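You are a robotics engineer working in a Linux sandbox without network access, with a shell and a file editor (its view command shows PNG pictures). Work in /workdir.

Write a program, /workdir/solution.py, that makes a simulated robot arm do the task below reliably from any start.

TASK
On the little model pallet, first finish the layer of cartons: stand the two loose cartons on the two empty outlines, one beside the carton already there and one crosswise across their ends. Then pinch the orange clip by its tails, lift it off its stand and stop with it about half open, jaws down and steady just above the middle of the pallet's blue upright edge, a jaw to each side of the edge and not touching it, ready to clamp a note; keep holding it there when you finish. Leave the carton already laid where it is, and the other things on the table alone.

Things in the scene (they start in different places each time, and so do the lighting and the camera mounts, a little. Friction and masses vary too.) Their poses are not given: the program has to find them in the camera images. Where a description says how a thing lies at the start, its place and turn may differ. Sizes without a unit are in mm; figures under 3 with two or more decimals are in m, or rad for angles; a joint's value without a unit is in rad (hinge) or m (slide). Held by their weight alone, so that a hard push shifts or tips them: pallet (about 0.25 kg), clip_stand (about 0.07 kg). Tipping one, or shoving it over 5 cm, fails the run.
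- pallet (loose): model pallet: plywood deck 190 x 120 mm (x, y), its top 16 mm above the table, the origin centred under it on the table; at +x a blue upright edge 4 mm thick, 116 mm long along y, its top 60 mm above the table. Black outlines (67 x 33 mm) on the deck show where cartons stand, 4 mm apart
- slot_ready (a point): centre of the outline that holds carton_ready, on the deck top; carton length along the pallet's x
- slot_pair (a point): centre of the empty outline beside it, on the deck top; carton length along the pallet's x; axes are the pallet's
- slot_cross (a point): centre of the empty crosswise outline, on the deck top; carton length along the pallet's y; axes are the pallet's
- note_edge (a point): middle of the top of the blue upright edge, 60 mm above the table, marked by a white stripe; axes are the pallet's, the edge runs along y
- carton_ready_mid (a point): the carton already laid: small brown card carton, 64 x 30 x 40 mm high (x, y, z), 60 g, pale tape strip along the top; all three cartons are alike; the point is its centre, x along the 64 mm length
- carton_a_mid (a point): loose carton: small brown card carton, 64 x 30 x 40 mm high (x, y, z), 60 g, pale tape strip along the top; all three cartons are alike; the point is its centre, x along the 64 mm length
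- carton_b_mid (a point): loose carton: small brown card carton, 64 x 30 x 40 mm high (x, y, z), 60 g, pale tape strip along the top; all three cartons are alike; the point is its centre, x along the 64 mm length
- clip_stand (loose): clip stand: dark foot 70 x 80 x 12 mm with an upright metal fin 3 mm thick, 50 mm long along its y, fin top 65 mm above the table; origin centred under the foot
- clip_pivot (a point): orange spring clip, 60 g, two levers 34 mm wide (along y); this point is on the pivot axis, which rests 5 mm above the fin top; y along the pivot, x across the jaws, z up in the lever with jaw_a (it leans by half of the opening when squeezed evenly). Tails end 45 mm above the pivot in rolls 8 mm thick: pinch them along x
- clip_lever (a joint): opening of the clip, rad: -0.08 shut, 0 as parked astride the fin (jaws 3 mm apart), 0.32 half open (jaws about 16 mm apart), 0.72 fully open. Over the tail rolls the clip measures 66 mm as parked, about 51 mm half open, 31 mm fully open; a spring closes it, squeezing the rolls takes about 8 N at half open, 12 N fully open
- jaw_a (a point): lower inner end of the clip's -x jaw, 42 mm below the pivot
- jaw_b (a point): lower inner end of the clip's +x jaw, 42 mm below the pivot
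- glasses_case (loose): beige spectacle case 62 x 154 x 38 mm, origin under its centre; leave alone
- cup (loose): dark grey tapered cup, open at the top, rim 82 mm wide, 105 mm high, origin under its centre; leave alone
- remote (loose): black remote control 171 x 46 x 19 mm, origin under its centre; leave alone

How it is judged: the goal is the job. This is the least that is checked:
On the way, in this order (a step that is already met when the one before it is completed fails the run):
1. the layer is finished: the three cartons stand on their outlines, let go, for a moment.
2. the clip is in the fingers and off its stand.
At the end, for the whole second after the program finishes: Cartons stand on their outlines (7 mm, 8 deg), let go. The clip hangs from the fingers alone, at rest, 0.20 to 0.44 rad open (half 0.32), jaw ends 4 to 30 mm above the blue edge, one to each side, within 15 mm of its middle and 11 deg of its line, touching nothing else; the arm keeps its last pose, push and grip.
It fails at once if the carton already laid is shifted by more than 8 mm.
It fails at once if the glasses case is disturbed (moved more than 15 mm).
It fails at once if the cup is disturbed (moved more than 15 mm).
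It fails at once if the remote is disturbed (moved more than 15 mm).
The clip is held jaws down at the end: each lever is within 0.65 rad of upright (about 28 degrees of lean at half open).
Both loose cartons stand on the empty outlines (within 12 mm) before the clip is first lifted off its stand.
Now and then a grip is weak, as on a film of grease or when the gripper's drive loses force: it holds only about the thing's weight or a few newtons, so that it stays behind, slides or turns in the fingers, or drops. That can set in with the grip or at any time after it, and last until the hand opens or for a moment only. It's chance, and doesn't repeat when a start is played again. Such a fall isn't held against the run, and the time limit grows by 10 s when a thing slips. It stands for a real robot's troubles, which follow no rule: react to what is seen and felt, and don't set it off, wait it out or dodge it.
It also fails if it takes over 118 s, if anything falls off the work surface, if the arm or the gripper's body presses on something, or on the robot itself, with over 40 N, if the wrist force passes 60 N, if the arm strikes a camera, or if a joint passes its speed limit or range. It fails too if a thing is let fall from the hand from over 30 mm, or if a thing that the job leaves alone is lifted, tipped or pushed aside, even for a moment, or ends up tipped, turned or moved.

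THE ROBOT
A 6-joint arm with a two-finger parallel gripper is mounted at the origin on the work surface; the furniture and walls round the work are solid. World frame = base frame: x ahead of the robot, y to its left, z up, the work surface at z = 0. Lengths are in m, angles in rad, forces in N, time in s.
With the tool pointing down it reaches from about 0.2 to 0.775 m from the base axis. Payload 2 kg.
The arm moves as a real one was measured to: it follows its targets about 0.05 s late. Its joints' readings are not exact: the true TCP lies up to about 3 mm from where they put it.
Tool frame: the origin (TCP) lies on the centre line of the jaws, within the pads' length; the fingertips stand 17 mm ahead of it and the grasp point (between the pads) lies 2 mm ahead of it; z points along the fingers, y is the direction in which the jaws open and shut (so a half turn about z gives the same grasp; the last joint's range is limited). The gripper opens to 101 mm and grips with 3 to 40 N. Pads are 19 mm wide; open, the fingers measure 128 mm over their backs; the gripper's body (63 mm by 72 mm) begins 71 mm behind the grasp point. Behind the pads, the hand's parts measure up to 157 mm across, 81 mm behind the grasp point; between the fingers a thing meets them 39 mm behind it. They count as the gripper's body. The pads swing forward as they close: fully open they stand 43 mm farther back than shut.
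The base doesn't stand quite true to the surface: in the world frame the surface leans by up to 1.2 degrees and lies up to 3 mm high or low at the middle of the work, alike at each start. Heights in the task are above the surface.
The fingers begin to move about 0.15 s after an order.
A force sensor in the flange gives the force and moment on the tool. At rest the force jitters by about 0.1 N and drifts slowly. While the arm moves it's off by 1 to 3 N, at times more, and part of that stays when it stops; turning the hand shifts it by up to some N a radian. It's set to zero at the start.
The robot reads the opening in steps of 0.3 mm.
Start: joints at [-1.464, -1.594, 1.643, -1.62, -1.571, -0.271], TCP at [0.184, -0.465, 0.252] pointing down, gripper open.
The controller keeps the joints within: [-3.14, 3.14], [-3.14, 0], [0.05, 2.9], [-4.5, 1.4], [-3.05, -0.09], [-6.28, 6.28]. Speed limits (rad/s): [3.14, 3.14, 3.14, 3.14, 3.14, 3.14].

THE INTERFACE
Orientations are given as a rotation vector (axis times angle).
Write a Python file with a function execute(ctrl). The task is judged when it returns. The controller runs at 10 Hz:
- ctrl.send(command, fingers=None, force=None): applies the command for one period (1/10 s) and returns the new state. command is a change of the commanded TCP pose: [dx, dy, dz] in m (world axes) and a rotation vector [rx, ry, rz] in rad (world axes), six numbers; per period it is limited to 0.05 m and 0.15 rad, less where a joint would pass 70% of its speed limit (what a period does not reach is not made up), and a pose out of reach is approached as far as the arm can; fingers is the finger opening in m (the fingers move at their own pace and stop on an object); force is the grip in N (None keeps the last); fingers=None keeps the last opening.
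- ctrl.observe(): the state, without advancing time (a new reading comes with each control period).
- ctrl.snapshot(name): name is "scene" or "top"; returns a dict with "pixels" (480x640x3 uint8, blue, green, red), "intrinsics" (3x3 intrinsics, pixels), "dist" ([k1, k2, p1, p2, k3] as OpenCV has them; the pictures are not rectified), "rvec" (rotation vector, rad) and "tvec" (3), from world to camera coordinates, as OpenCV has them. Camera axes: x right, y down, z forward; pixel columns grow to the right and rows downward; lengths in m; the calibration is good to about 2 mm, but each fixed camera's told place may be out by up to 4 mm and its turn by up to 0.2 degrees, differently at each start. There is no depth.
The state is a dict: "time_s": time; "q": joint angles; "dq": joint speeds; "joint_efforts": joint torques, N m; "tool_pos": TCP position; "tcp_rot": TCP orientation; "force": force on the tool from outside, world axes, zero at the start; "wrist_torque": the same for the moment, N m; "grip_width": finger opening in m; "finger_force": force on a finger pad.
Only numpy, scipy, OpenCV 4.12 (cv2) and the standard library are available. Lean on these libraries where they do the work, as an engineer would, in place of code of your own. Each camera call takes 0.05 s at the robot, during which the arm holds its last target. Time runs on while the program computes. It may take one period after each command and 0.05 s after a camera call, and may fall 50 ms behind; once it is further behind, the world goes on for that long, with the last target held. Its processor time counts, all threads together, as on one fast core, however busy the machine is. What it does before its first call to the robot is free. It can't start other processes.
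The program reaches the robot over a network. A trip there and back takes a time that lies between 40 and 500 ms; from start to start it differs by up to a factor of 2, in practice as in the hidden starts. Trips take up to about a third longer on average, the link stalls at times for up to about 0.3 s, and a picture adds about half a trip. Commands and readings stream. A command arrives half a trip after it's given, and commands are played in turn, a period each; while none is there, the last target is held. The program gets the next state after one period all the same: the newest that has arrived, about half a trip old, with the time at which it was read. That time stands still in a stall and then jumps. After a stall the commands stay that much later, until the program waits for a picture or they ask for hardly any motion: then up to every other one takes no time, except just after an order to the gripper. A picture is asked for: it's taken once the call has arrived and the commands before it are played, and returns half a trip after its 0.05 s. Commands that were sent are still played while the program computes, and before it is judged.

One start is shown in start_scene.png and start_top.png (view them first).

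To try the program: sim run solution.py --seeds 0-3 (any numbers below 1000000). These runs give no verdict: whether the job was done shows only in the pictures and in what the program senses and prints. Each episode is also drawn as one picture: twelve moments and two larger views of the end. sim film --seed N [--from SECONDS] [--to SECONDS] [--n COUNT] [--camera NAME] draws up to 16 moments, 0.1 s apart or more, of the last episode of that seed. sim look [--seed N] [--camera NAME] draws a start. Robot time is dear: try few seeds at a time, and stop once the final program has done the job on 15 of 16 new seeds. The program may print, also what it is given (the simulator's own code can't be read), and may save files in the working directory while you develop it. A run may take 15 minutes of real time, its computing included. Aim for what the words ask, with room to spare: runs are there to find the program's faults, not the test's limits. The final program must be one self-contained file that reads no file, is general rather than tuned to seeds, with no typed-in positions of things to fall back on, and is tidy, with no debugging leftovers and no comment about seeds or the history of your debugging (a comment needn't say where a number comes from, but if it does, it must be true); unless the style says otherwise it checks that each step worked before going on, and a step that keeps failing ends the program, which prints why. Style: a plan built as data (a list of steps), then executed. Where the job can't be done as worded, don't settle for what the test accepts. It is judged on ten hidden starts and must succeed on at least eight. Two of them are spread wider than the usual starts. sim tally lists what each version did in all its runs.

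View /workdir/start_scene.png

View /workdir/start_top.png

```bash
cd /workdir; ls -la; sim --help; sim run --help; sim film --help; sim look --help; nproc; python3 -c "import numpy, scipy, cv2; print(numpy.__version__, scipy.__version__, cv2.__version__)"
```

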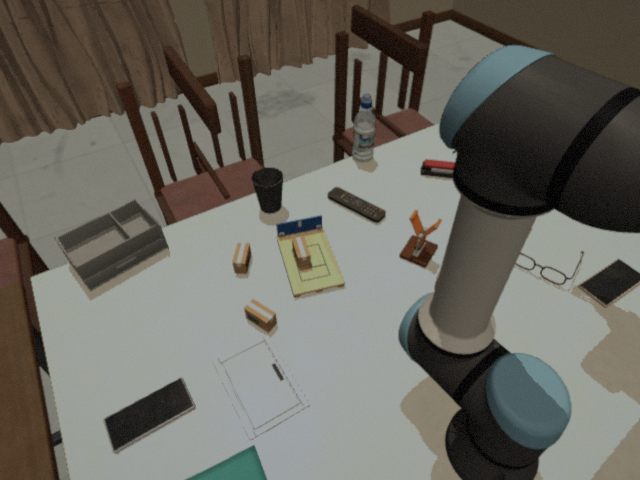

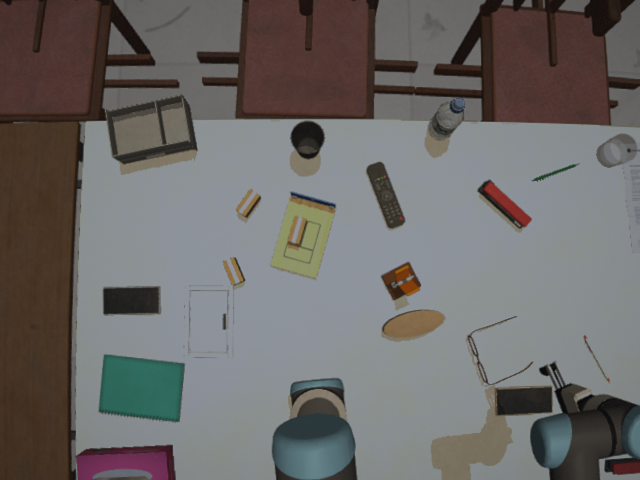

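```text
total 800
drwxr-xr-x  3 agent agent   4096 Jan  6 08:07 .
drwxr-xr-x 23 root  root    4096 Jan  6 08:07 ..
drwxr-xr-x  2 agent agent   4096 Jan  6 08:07 pics
-rw-r--r--  1 agent agent 470354 Jan  1  1970 start_scene.png
-rw-r--r--  1 agent agent 335772 Jan  1  1970 start_top.png
usage: sim [-h] {run,look,film,tally} ...

positional arguments:
  {run,look,film,tally}

options:
  -h, --help            show this help message and exit
usage: sim run [-h] [--seeds SEEDS] [--film] program

positional arguments:
  program

options:
  -h, --help     show this help message and exit
  --seeds SEEDS
  --film
usage: sim film [-h] [--seed SEED] [--from START] [--to STOP] [--n N]
                [--camera CAMERA]

options:
  -h, --help       show this help message and exit
  --seed SEED
  --from START
  --to STOP
  --n N
  --camera CAMERA
usage: sim look [-h] [--seed SEED] [--camera CAMERA]

options:
  -h, --help       show this help message and exit
  --seed SEED
  --camera CAMERA
4
2.3.5 1.16.1 4.12.0
```

```bash
cd /workdir; mkdir -p dev data; cat > dev/grab.py <<'E'
import numpy as np, pickle, time, os
def execute(ctrl):
    s=ctrl.observe()
    out={'state':s}
    for n in ('top','scene'):
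        out[n]=[ctrl.snapshot(n) for _ in range(2)]
        print(n, ctrl.observe()['time_s'])
    for n in ('top','scene'):
        d=out[n][0]; print({k:v for k,v in d.items() if k!='pixels'})
    print(s)
    k=0
    while os.path.exists(f'/workdir/data/g{k}.pkl'): k+=1
    pickle.dump(out,open(f'/workdir/data/g{k}.pkl','wb'))
    print('saved',k)
E
time sim run dev/grab.py --seeds 0; sim look --seed 1; ls pics data; sim tally
```

```text
seed 0: ran (3.76 s)
  peaks (forces smoothed over 0.04 s; joint_speed as a share of its limit): {'wrist_N': 0.02, 'joint_speed': 0.0}
  printed:
    top 1.0917
    scene 2.25
    {'intrinsics': array([[546.96609138,   0.        , 316.23684857],
           [  0.        , 546.96609138, 243.94143301],
           [  0.        ,   0.        ,   1.        ]]), 'dist': array([-0.13055192,  0.        ,  0.        ,  0.        ,  0.        ]), 'rvec': array([ 2.18773247, -2.17750431,  0.11331621]), 'tvec': array([0.04372898, 0.53503311, 1.33629535])}
    {'intrinsics': array([[448.14257827,   0.        , 319.74563348],
           [  0.        , 448.14257827, 238.01768798],
           [  0.        ,   0.        ,   1.        ]]), 'dist': array([0.01223139, 0.        , 0.        , 0.        , 0.        ]), 'rvec': array([ 1.25103948, -2.30085975,  0.90950996]), 'tvec': array([0.28408574, 0.34191463, 0.79998678])}
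    {'time_s': 0.0, 'q': array([-1.4643  , -1.5939  ,  1.6434  , -1.6203  , -1.5708  , -0.271308]), 'dq': array([ 1.63465372e-03, -1.15156032e-03, -3.68184241e-03, -1.59986958e-03,
           -3.01110516e-03,  3.91684026e-05]), 'joint_efforts': array([ 7.31078206e-02, -2.20859166e+01, -2.24770804e+01, -2.39067436e+00,
           -7.38338711e-03,  4.13964279e-03]), 'tool_pos': array([ 0.18444235, -0.46473037,  0.25199387]), 'tcp_rot': array([ 2.59906375e+00, -1.76477746e+00, -6.71654101e-07]), 'force': array([0., 0., 0.]), 'wrist_torque': array([-3.30051701e-05, -4.64393288e-04,  2.80916329e-04]), 'finger_force': 0.0, 'grip_width': 0.100804}
    saved 0
1 run
picture: /workdir/pics/look_1.png
data:
g0.pkl

pics:
look_1.png
version 1, dev/grab.py: 1 runs, on seeds 0; peak wrist force 0 N, highest fall 0 mm, largest shift of a thing to be left alone 0 mm
The program as it stands hasn't run.

real	0m9.922s
user	0m0.033s
sys	0m0.000s
```

View /workdir/pics/look_1.png

```bash
cd /workdir; cat > dev/v.py <<'E'
import pickle,cv2,numpy as np
g=pickle.load(open('data/g0.pkl','rb'))
for n in ('top','scene'):
    d=g[n][0];R=cv2.Rodrigues(d['rvec'])[0];print(n,-R.T@d['tvec'],R[2])
    print(np.std(g[n][0]['pixels'].astype(float)-g[n][1]['pixels']))
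a=cv2.resize(g['top'][0]['pixels'][160:340,200:460],None,fx=5,fy=5,interpolation=cv2.INTER_CUBIC)
b=cv2.resize(g['scene'][0]['pixels'][180:350,210:470],None,fx=5,fy=5,interpolation=cv2.INTER_CUBIC)
cv2.imwrite('pics/a.png',a);cv2.imwrite('pics/b.png',b)
E
python3 dev/v.py
```

View /workdir/pics/a.png

View /workdir/pics/b.png

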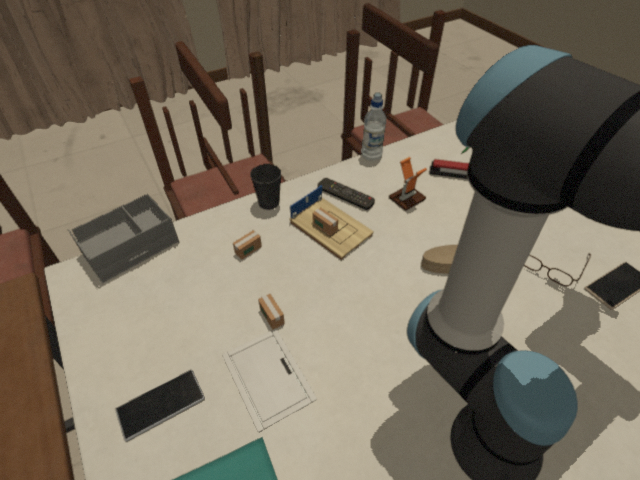

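```text
top [0.4135922  0.06567921 1.37785545] [ 0.08914946 -0.01429822 -0.99591563]
0.9502391634545702
scene [-0.10831202  0.39366063  0.81907813] [ 0.58557092 -0.363341   -0.72463095]
2.550576586641813
```

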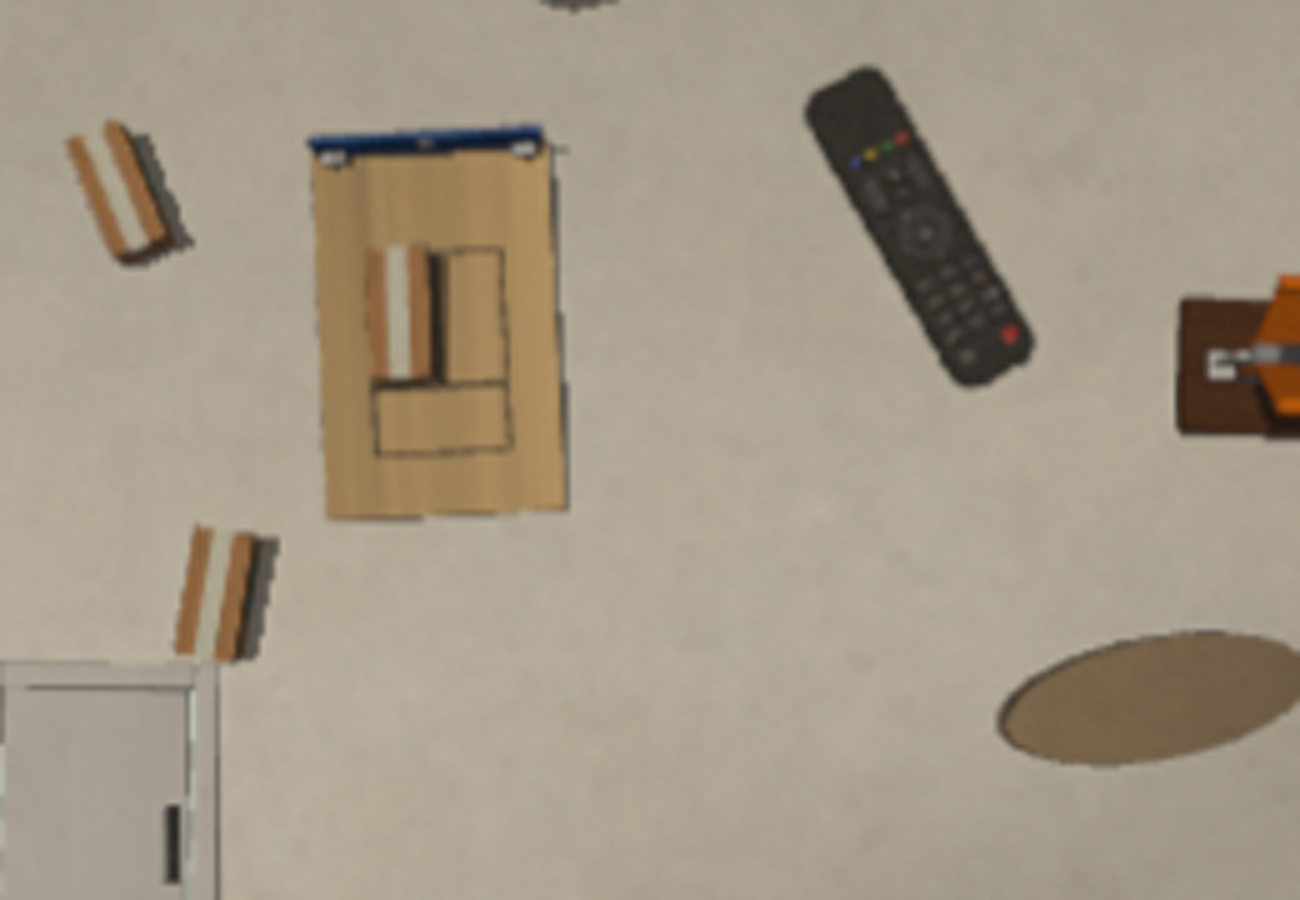

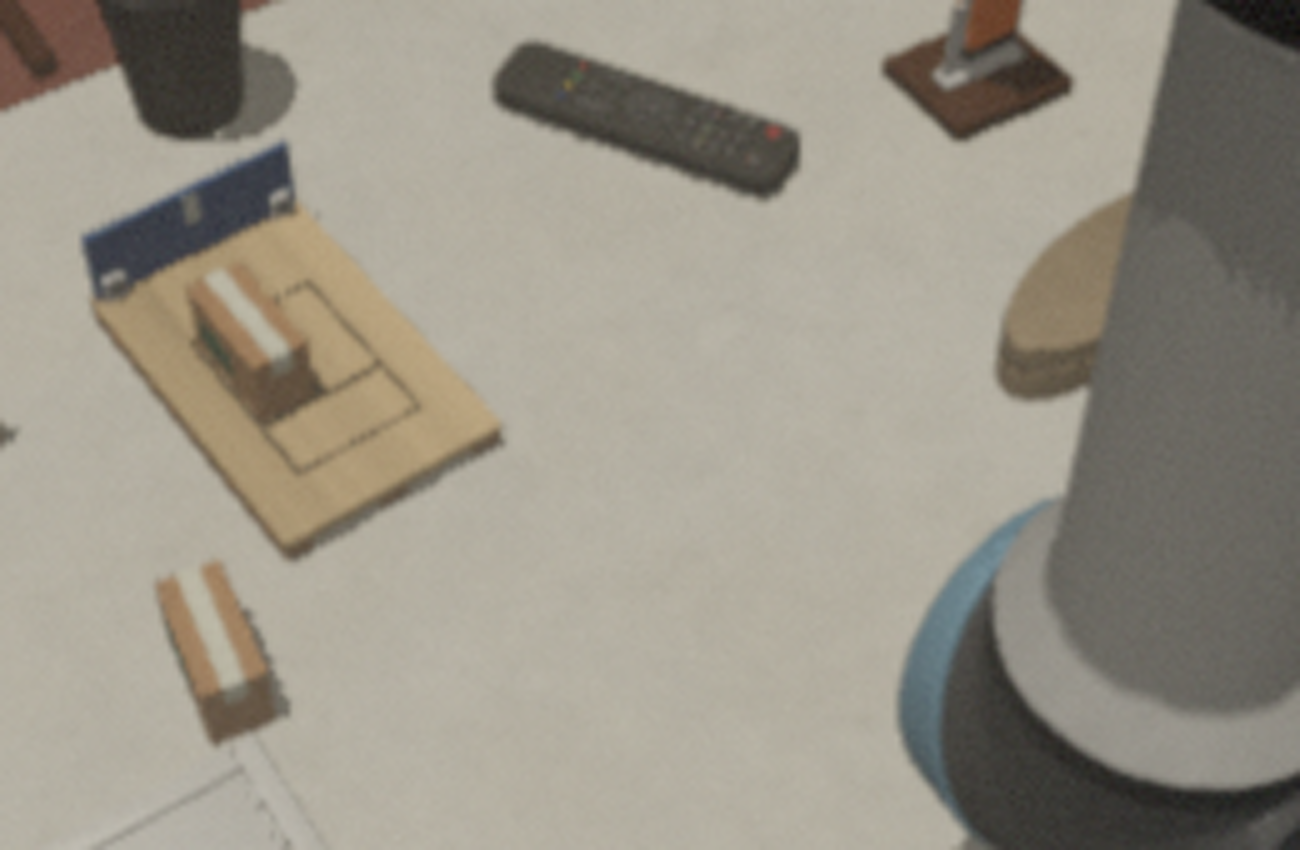

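```bash
cd /workdir; cat > dev/grab.py <<'E'
import numpy as np, pickle, time, os
def execute(ctrl):
    s=ctrl.observe()
    out={'state':s}
    for n in ('top','scene'):
        out[n]=[ctrl.snapshot(n)]
    k=int(round(out['top'][0]['tvec'][0]*1e7))
    pickle.dump(out,open(f'/workdir/data/h{k}.pkl','wb'))
    print('saved',k, ctrl.observe()['time_s'])
E
sim run dev/grab.py --seeds 1-15 > data/grab.log; grep -E "seed|saved" data/grab.log
python3 - <<'E'
import re,os,pickle,cv2,numpy as np
t=open('/workdir/data/grab.log').read()
for s,k in re.findall(r'seed (\d+):.*?saved (-?\d+)',t,flags=re.S):
    os.rename(f'/workdir/data/h{k}.pkl',f'/workdir/data/g{s}.pkl')
G=[pickle.load(open(f'/workdir/data/g{s}.pkl','rb')) for s in range(16)]
for n,(y0,y1,x0,x1) in (('top',(100,380,160,540)),('scene',(110,390,150,530))):
    ims=[g[n][0]['pixels'][y0:y1,x0:x1] for g in G]
    cv2.imwrite(f'/workdir/pics/all_{n}.png',np.vstack([np.hstack(ims[i*4:i*4+4]) for i in range(4)]))
for g in G:
  for n in ('top','scene'):
    d=g[n][0];R=cv2.Rodrigues(d['rvec'])[0];print(n,np.round(-R.T@d['tvec'],3),np.round(d['intrinsics'][0,0],1),d['dist'][0].round(3),end=' ')
  print()
E
```

View /workdir/pics/all_top.png

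View /workdir/pics/all_scene.png

```text
seed 1: ran (2.22 s)
    saved 354644 0.725
seed 2: ran (2.6 s)
    saved 483682 1.1083
seed 3: ran (2.46 s)
    saved 409888 0.9583
seed 4: ran (2.89 s)
    saved 400333 1.3833
seed 5: ran (2.38 s)
    saved 399617 0.95
seed 6: ran (2.88 s)
    saved 122434 1.3833
seed 7: ran (2.58 s)
    saved 175496 1.0833
seed 8: ran (2.47 s)
    saved 381482 0.975
seed 9: ran (2.5 s)
    saved 432224 1.0417
seed 10: ran (2.83 s)
    saved 264574 1.3
seed 11: ran (2.8 s)
    saved 302391 1.1917
seed 12: ran (2.69 s)
    saved 128235 1.1667
seed 13: ran (2.48 s)
    saved 493596 0.9333
seed 14: ran (2.38 s)
    saved 491858 0.8833
seed 15: ran (2.64 s)
    saved 436771 1.1
top [0.414 0.066 1.378] 547.0 -0.131 scene [-0.108  0.394  0.819] 448.1 0.012 
top [0.416 0.054 1.375] 547.0 -0.131 scene [-0.093  0.412  0.824] 448.1 0.012 
top [0.4   0.048 1.402] 547.0 -0.131 scene [-0.112  0.392  0.83 ] 448.1 0.012 
top [0.416 0.047 1.397] 547.0 -0.131 scene [-0.104  0.403  0.834] 448.1 0.012 
top [0.418 0.053 1.373] 547.0 -0.131 scene [-0.097  0.415  0.843] 448.1 0.012 
top [0.391 0.054 1.402] 547.0 -0.131 scene [-0.102  0.42   0.821] 448.1 0.012 
top [0.4   0.034 1.402] 547.0 -0.131 scene [-0.091  0.42   0.845] 448.1 0.012 
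top [0.418 0.064 1.371] 547.0 -0.131 scene [-0.122  0.399  0.817] 448.1 0.012 
top [0.39  0.061 1.392] 547.0 -0.131 scene [-0.125  0.412  0.84 ] 448.1 0.012 
top [0.388 0.048 1.398] 547.0 -0.131 scene [-0.111  0.425  0.82 ] 448.1 0.012 
top [0.404 0.051 1.405] 547.0 -0.131 scene [-0.121  0.413  0.818] 448.1 0.012 
top [0.393 0.052 1.372] 547.0 -0.131 scene [-0.121  0.417  0.841] 448.1 0.012 
top [0.397 0.046 1.404] 547.0 -0.131 scene [-0.092  0.407  0.837] 448.1 0.012 
top [0.415 0.039 1.38 ] 547.0 -0.131 scene [-0.103  0.41   0.822] 448.1 0.012 
top [0.392 0.047 1.372] 547.0 -0.131 scene [-0.102  0.408  0.819] 448.1 0.012 
top [0.394 0.038 1.371] 547.0 -0.131 scene [-0.126  0.406  0.818] 448.1 0.012
```

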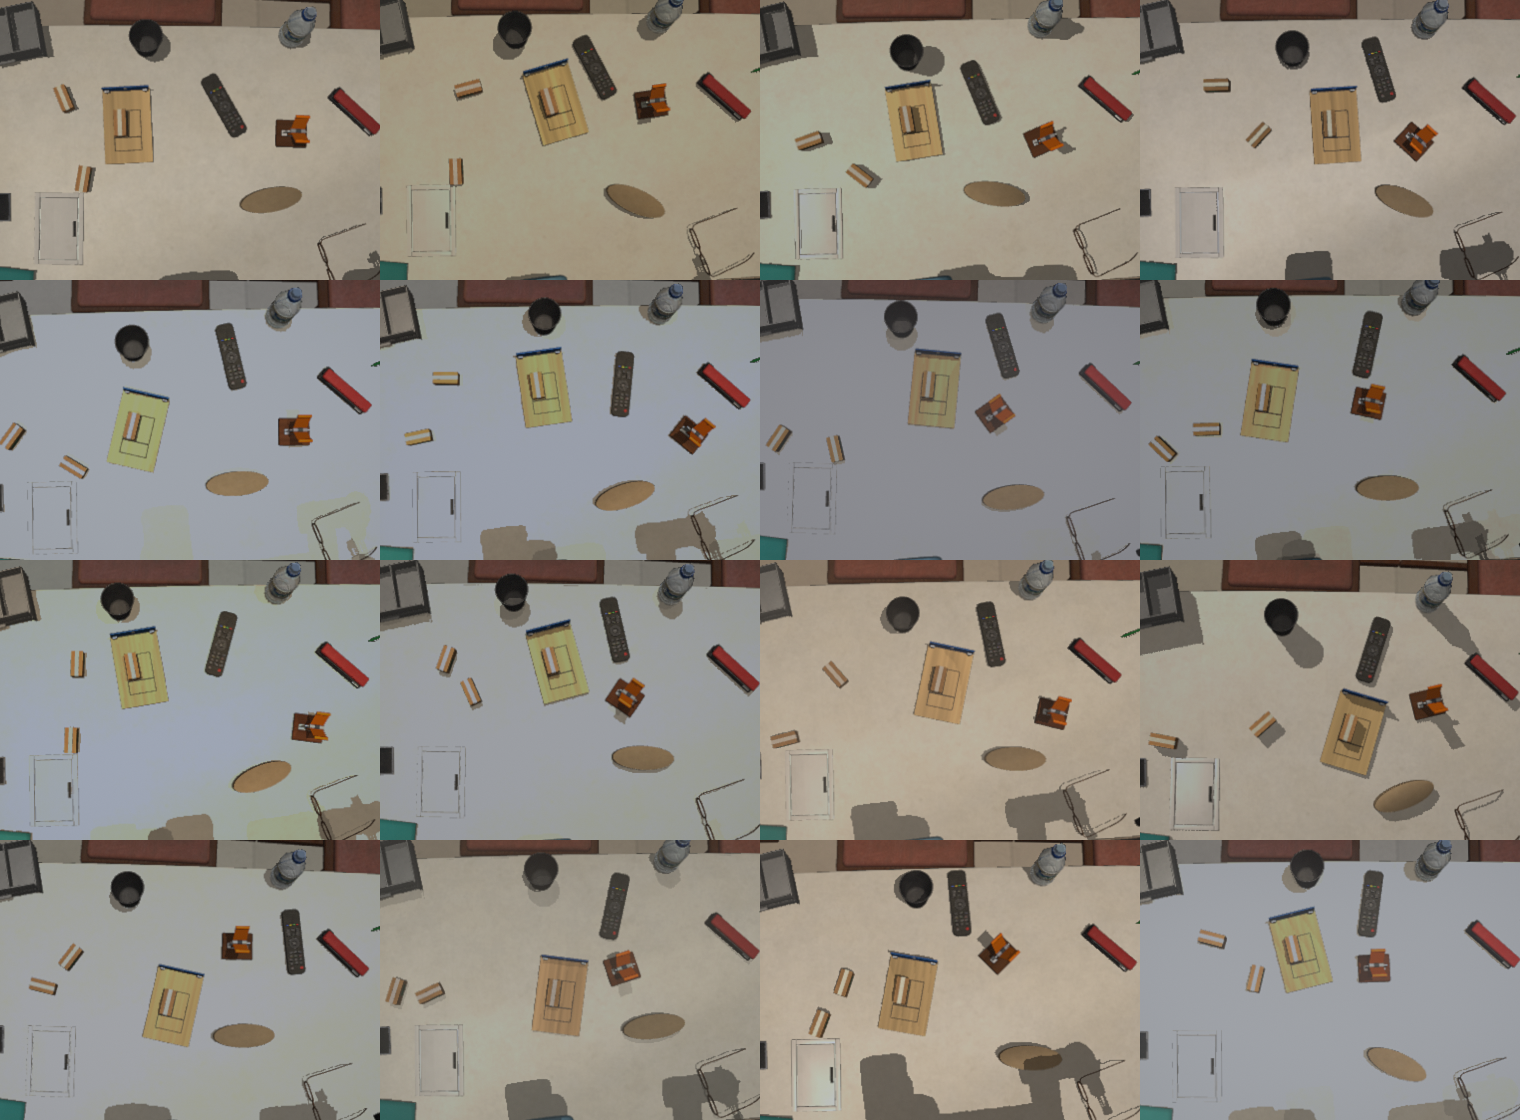

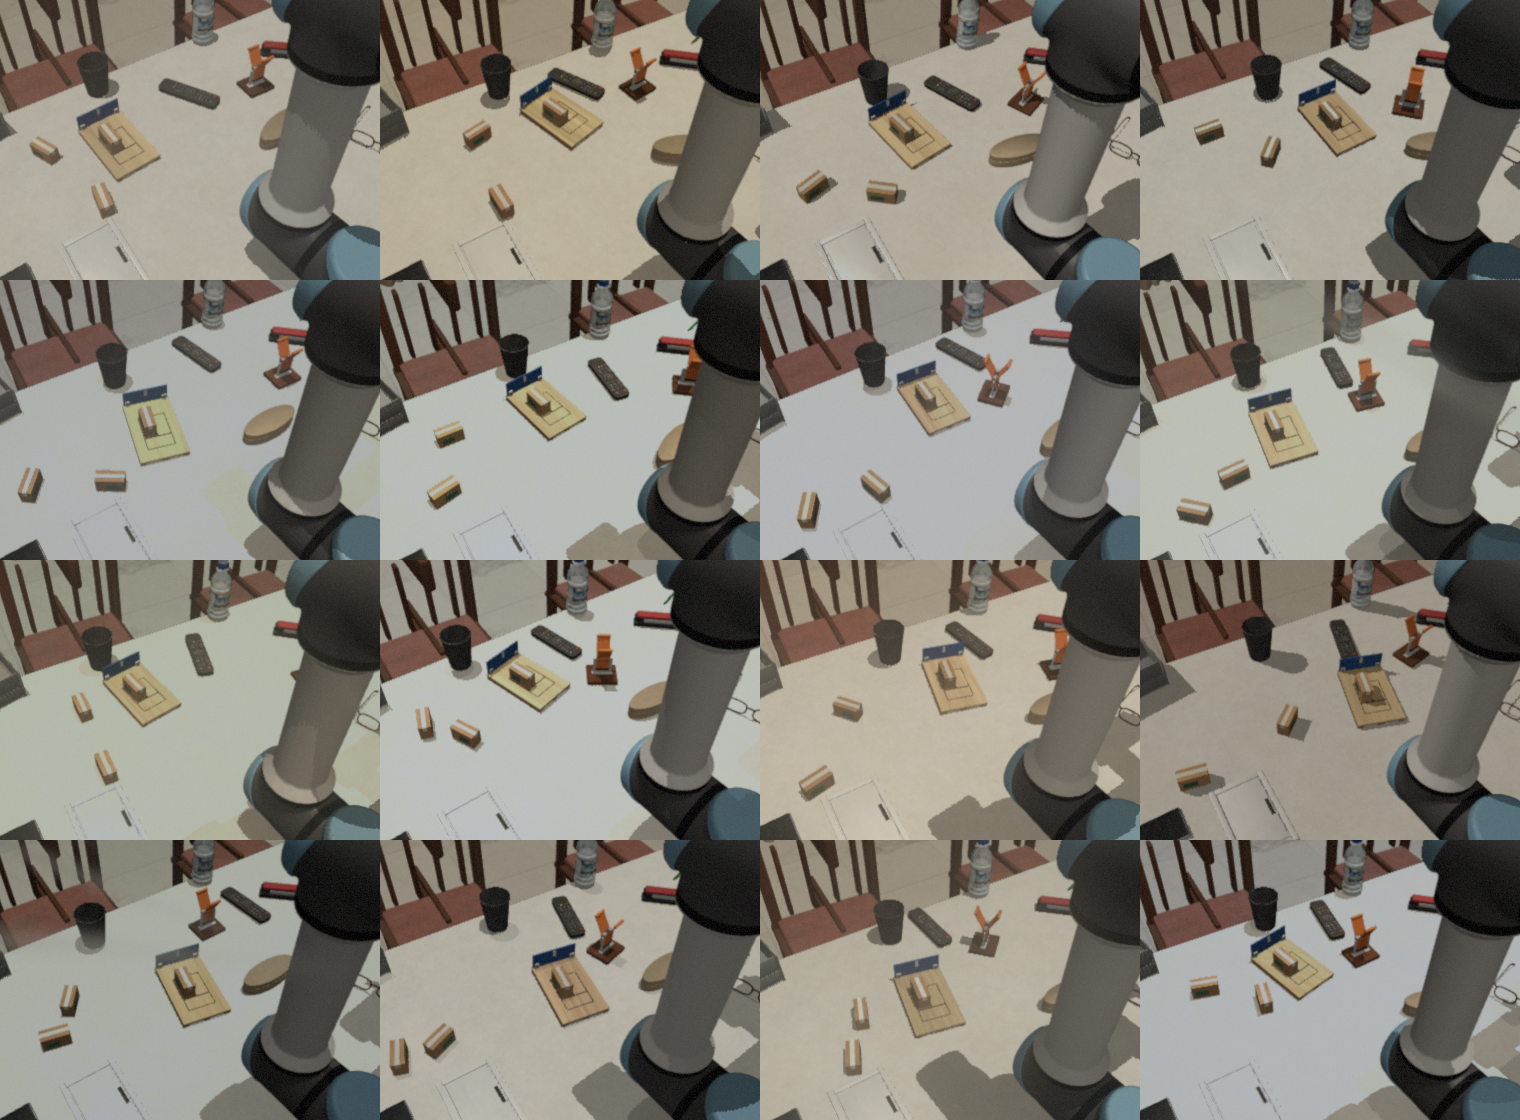

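```bash
cd /workdir; cat > dev/v2.py <<'E'
import pickle,cv2,numpy as np
G=[pickle.load(open(f'/workdir/data/g{s}.pkl','rb')) for s in range(16)]
def z(s,n,cx,cy,r=32,f=6):
    x0,y0=(160,100) if n=='top' else (150,110)
    cx=cx%380+x0;cy=cy%280+y0
    return cv2.resize(G[s][n][0]['pixels'][cy-r:cy+r,cx-r:cx+r],None,fx=f,fy=f,interpolation=cv2.INTER_CUBIC)
T=[(0,294,131),(2,1044,139),(3,1416,140),(9,626,696),(12,237,943),(14,998,952),(15,1374,965),(6,995,412)]
S=[(0,256,70),(2,1028,88),(3,1411,93),(9,603,660),(12,208,912),(14,987,930),(15,1362,940),(6,996,380)]
a=[z(s,'top',x,y) for s,x,y in T];b=[z(s,'scene',x,y) for s,x,y in S]
im=np.vstack([np.hstack(a[:4]),np.hstack(b[:4]),np.hstack(a[4:]),np.hstack(b[4:])])
cv2.imwrite('pics/a.png',np.clip(im*1.35,0,255).astype(np.uint8))
E
python3 dev/v2.py
```

View /workdir/pics/a.png

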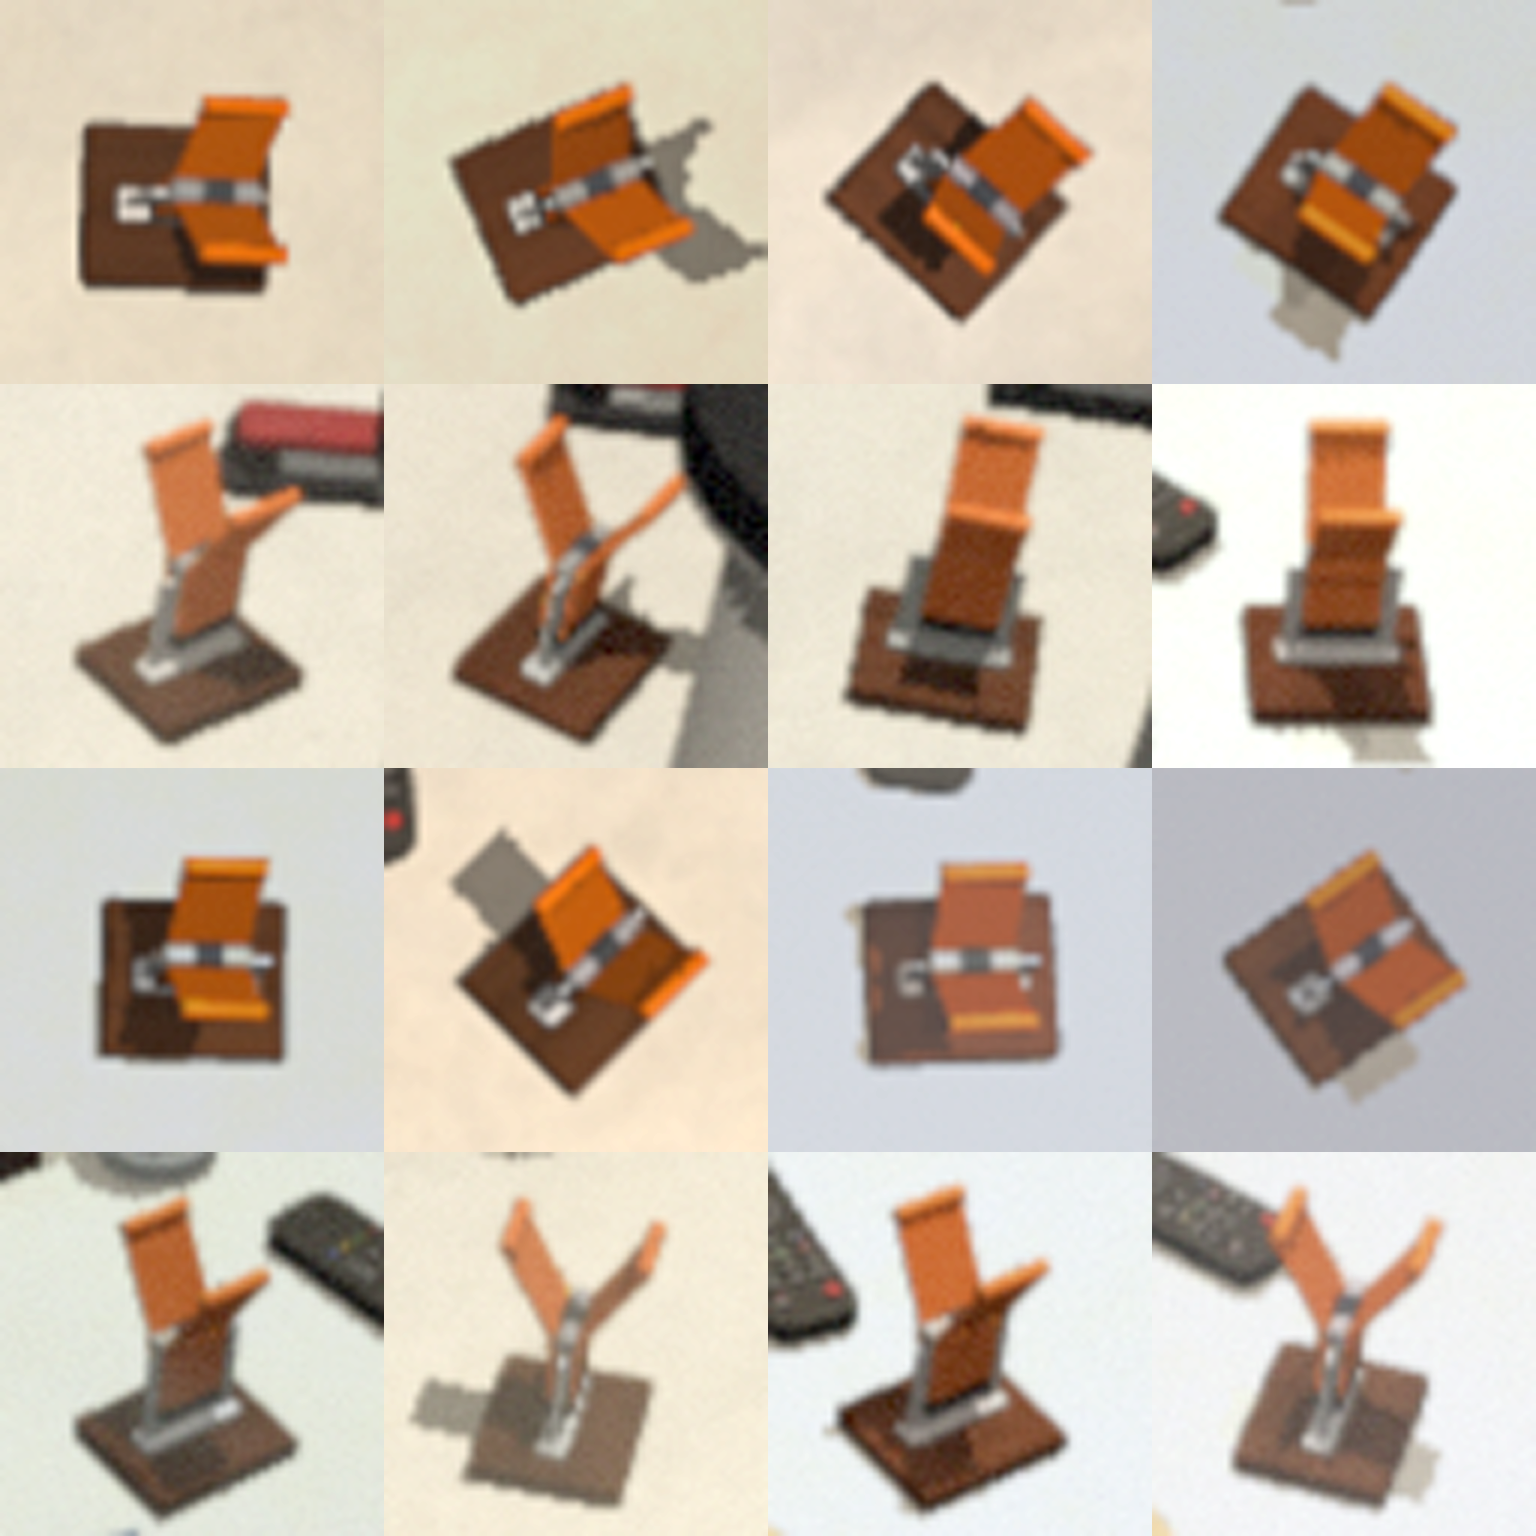

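```bash
cd /workdir; cat > dev/v3.py <<'E'
import pickle,cv2,numpy as np
G=[pickle.load(open(f'/workdir/data/g{s}.pkl','rb')) for s in range(16)]
def z(s,n,cx,cy,r=32,f=6):
    x0,y0=(160,100) if n=='top' else (150,110)
    cx=cx%380+x0;cy=cy%280+y0
    return cv2.resize(G[s][n][0]['pixels'][cy-r:cy+r,cx-r:cx+r],None,fx=f,fy=f,interpolation=cv2.INTER_CUBIC)
rows=[[z(2,'top',862,175,16,16),z(2,'scene',882,192,16,16).copy(),z(2,'scene',813,186,16,16)],
[z(4,'top',74,467,16,16),z(4,'scene',110,481,16,16),z(4,'scene',31,484,16,16)],
[z(7,'top',1270,400,51,5),z(7,'scene',1283,428,51,5),z(9,'scene',528,678,51,5)]]
rows=[np.hstack([cv2.resize(i,(512,512)) for i in r]) for r in rows]
cv2.imwrite('pics/a.png',np.clip(np.vstack(rows)*1.35,0,255).astype(np.uint8))
# chroma maps
ims=[]
for g in G:
    im=g['top'][0]['pixels'][100:380,160:540].astype(np.float32)
    w=np.median(im.reshape(-1,3),0); n=im/w
    ims.append(np.clip((n[...,2]-n[...,0])/(n.sum(2)/3+.1)*200+40,0,255).astype(np.uint8))
cv2.imwrite('pics/b.png',np.vstack([np.hstack(ims[i*4:i*4+4]) for i in range(4)]))
E
python3 dev/v3.py
```

View /workdir/pics/a.png

View /workdir/pics/b.png

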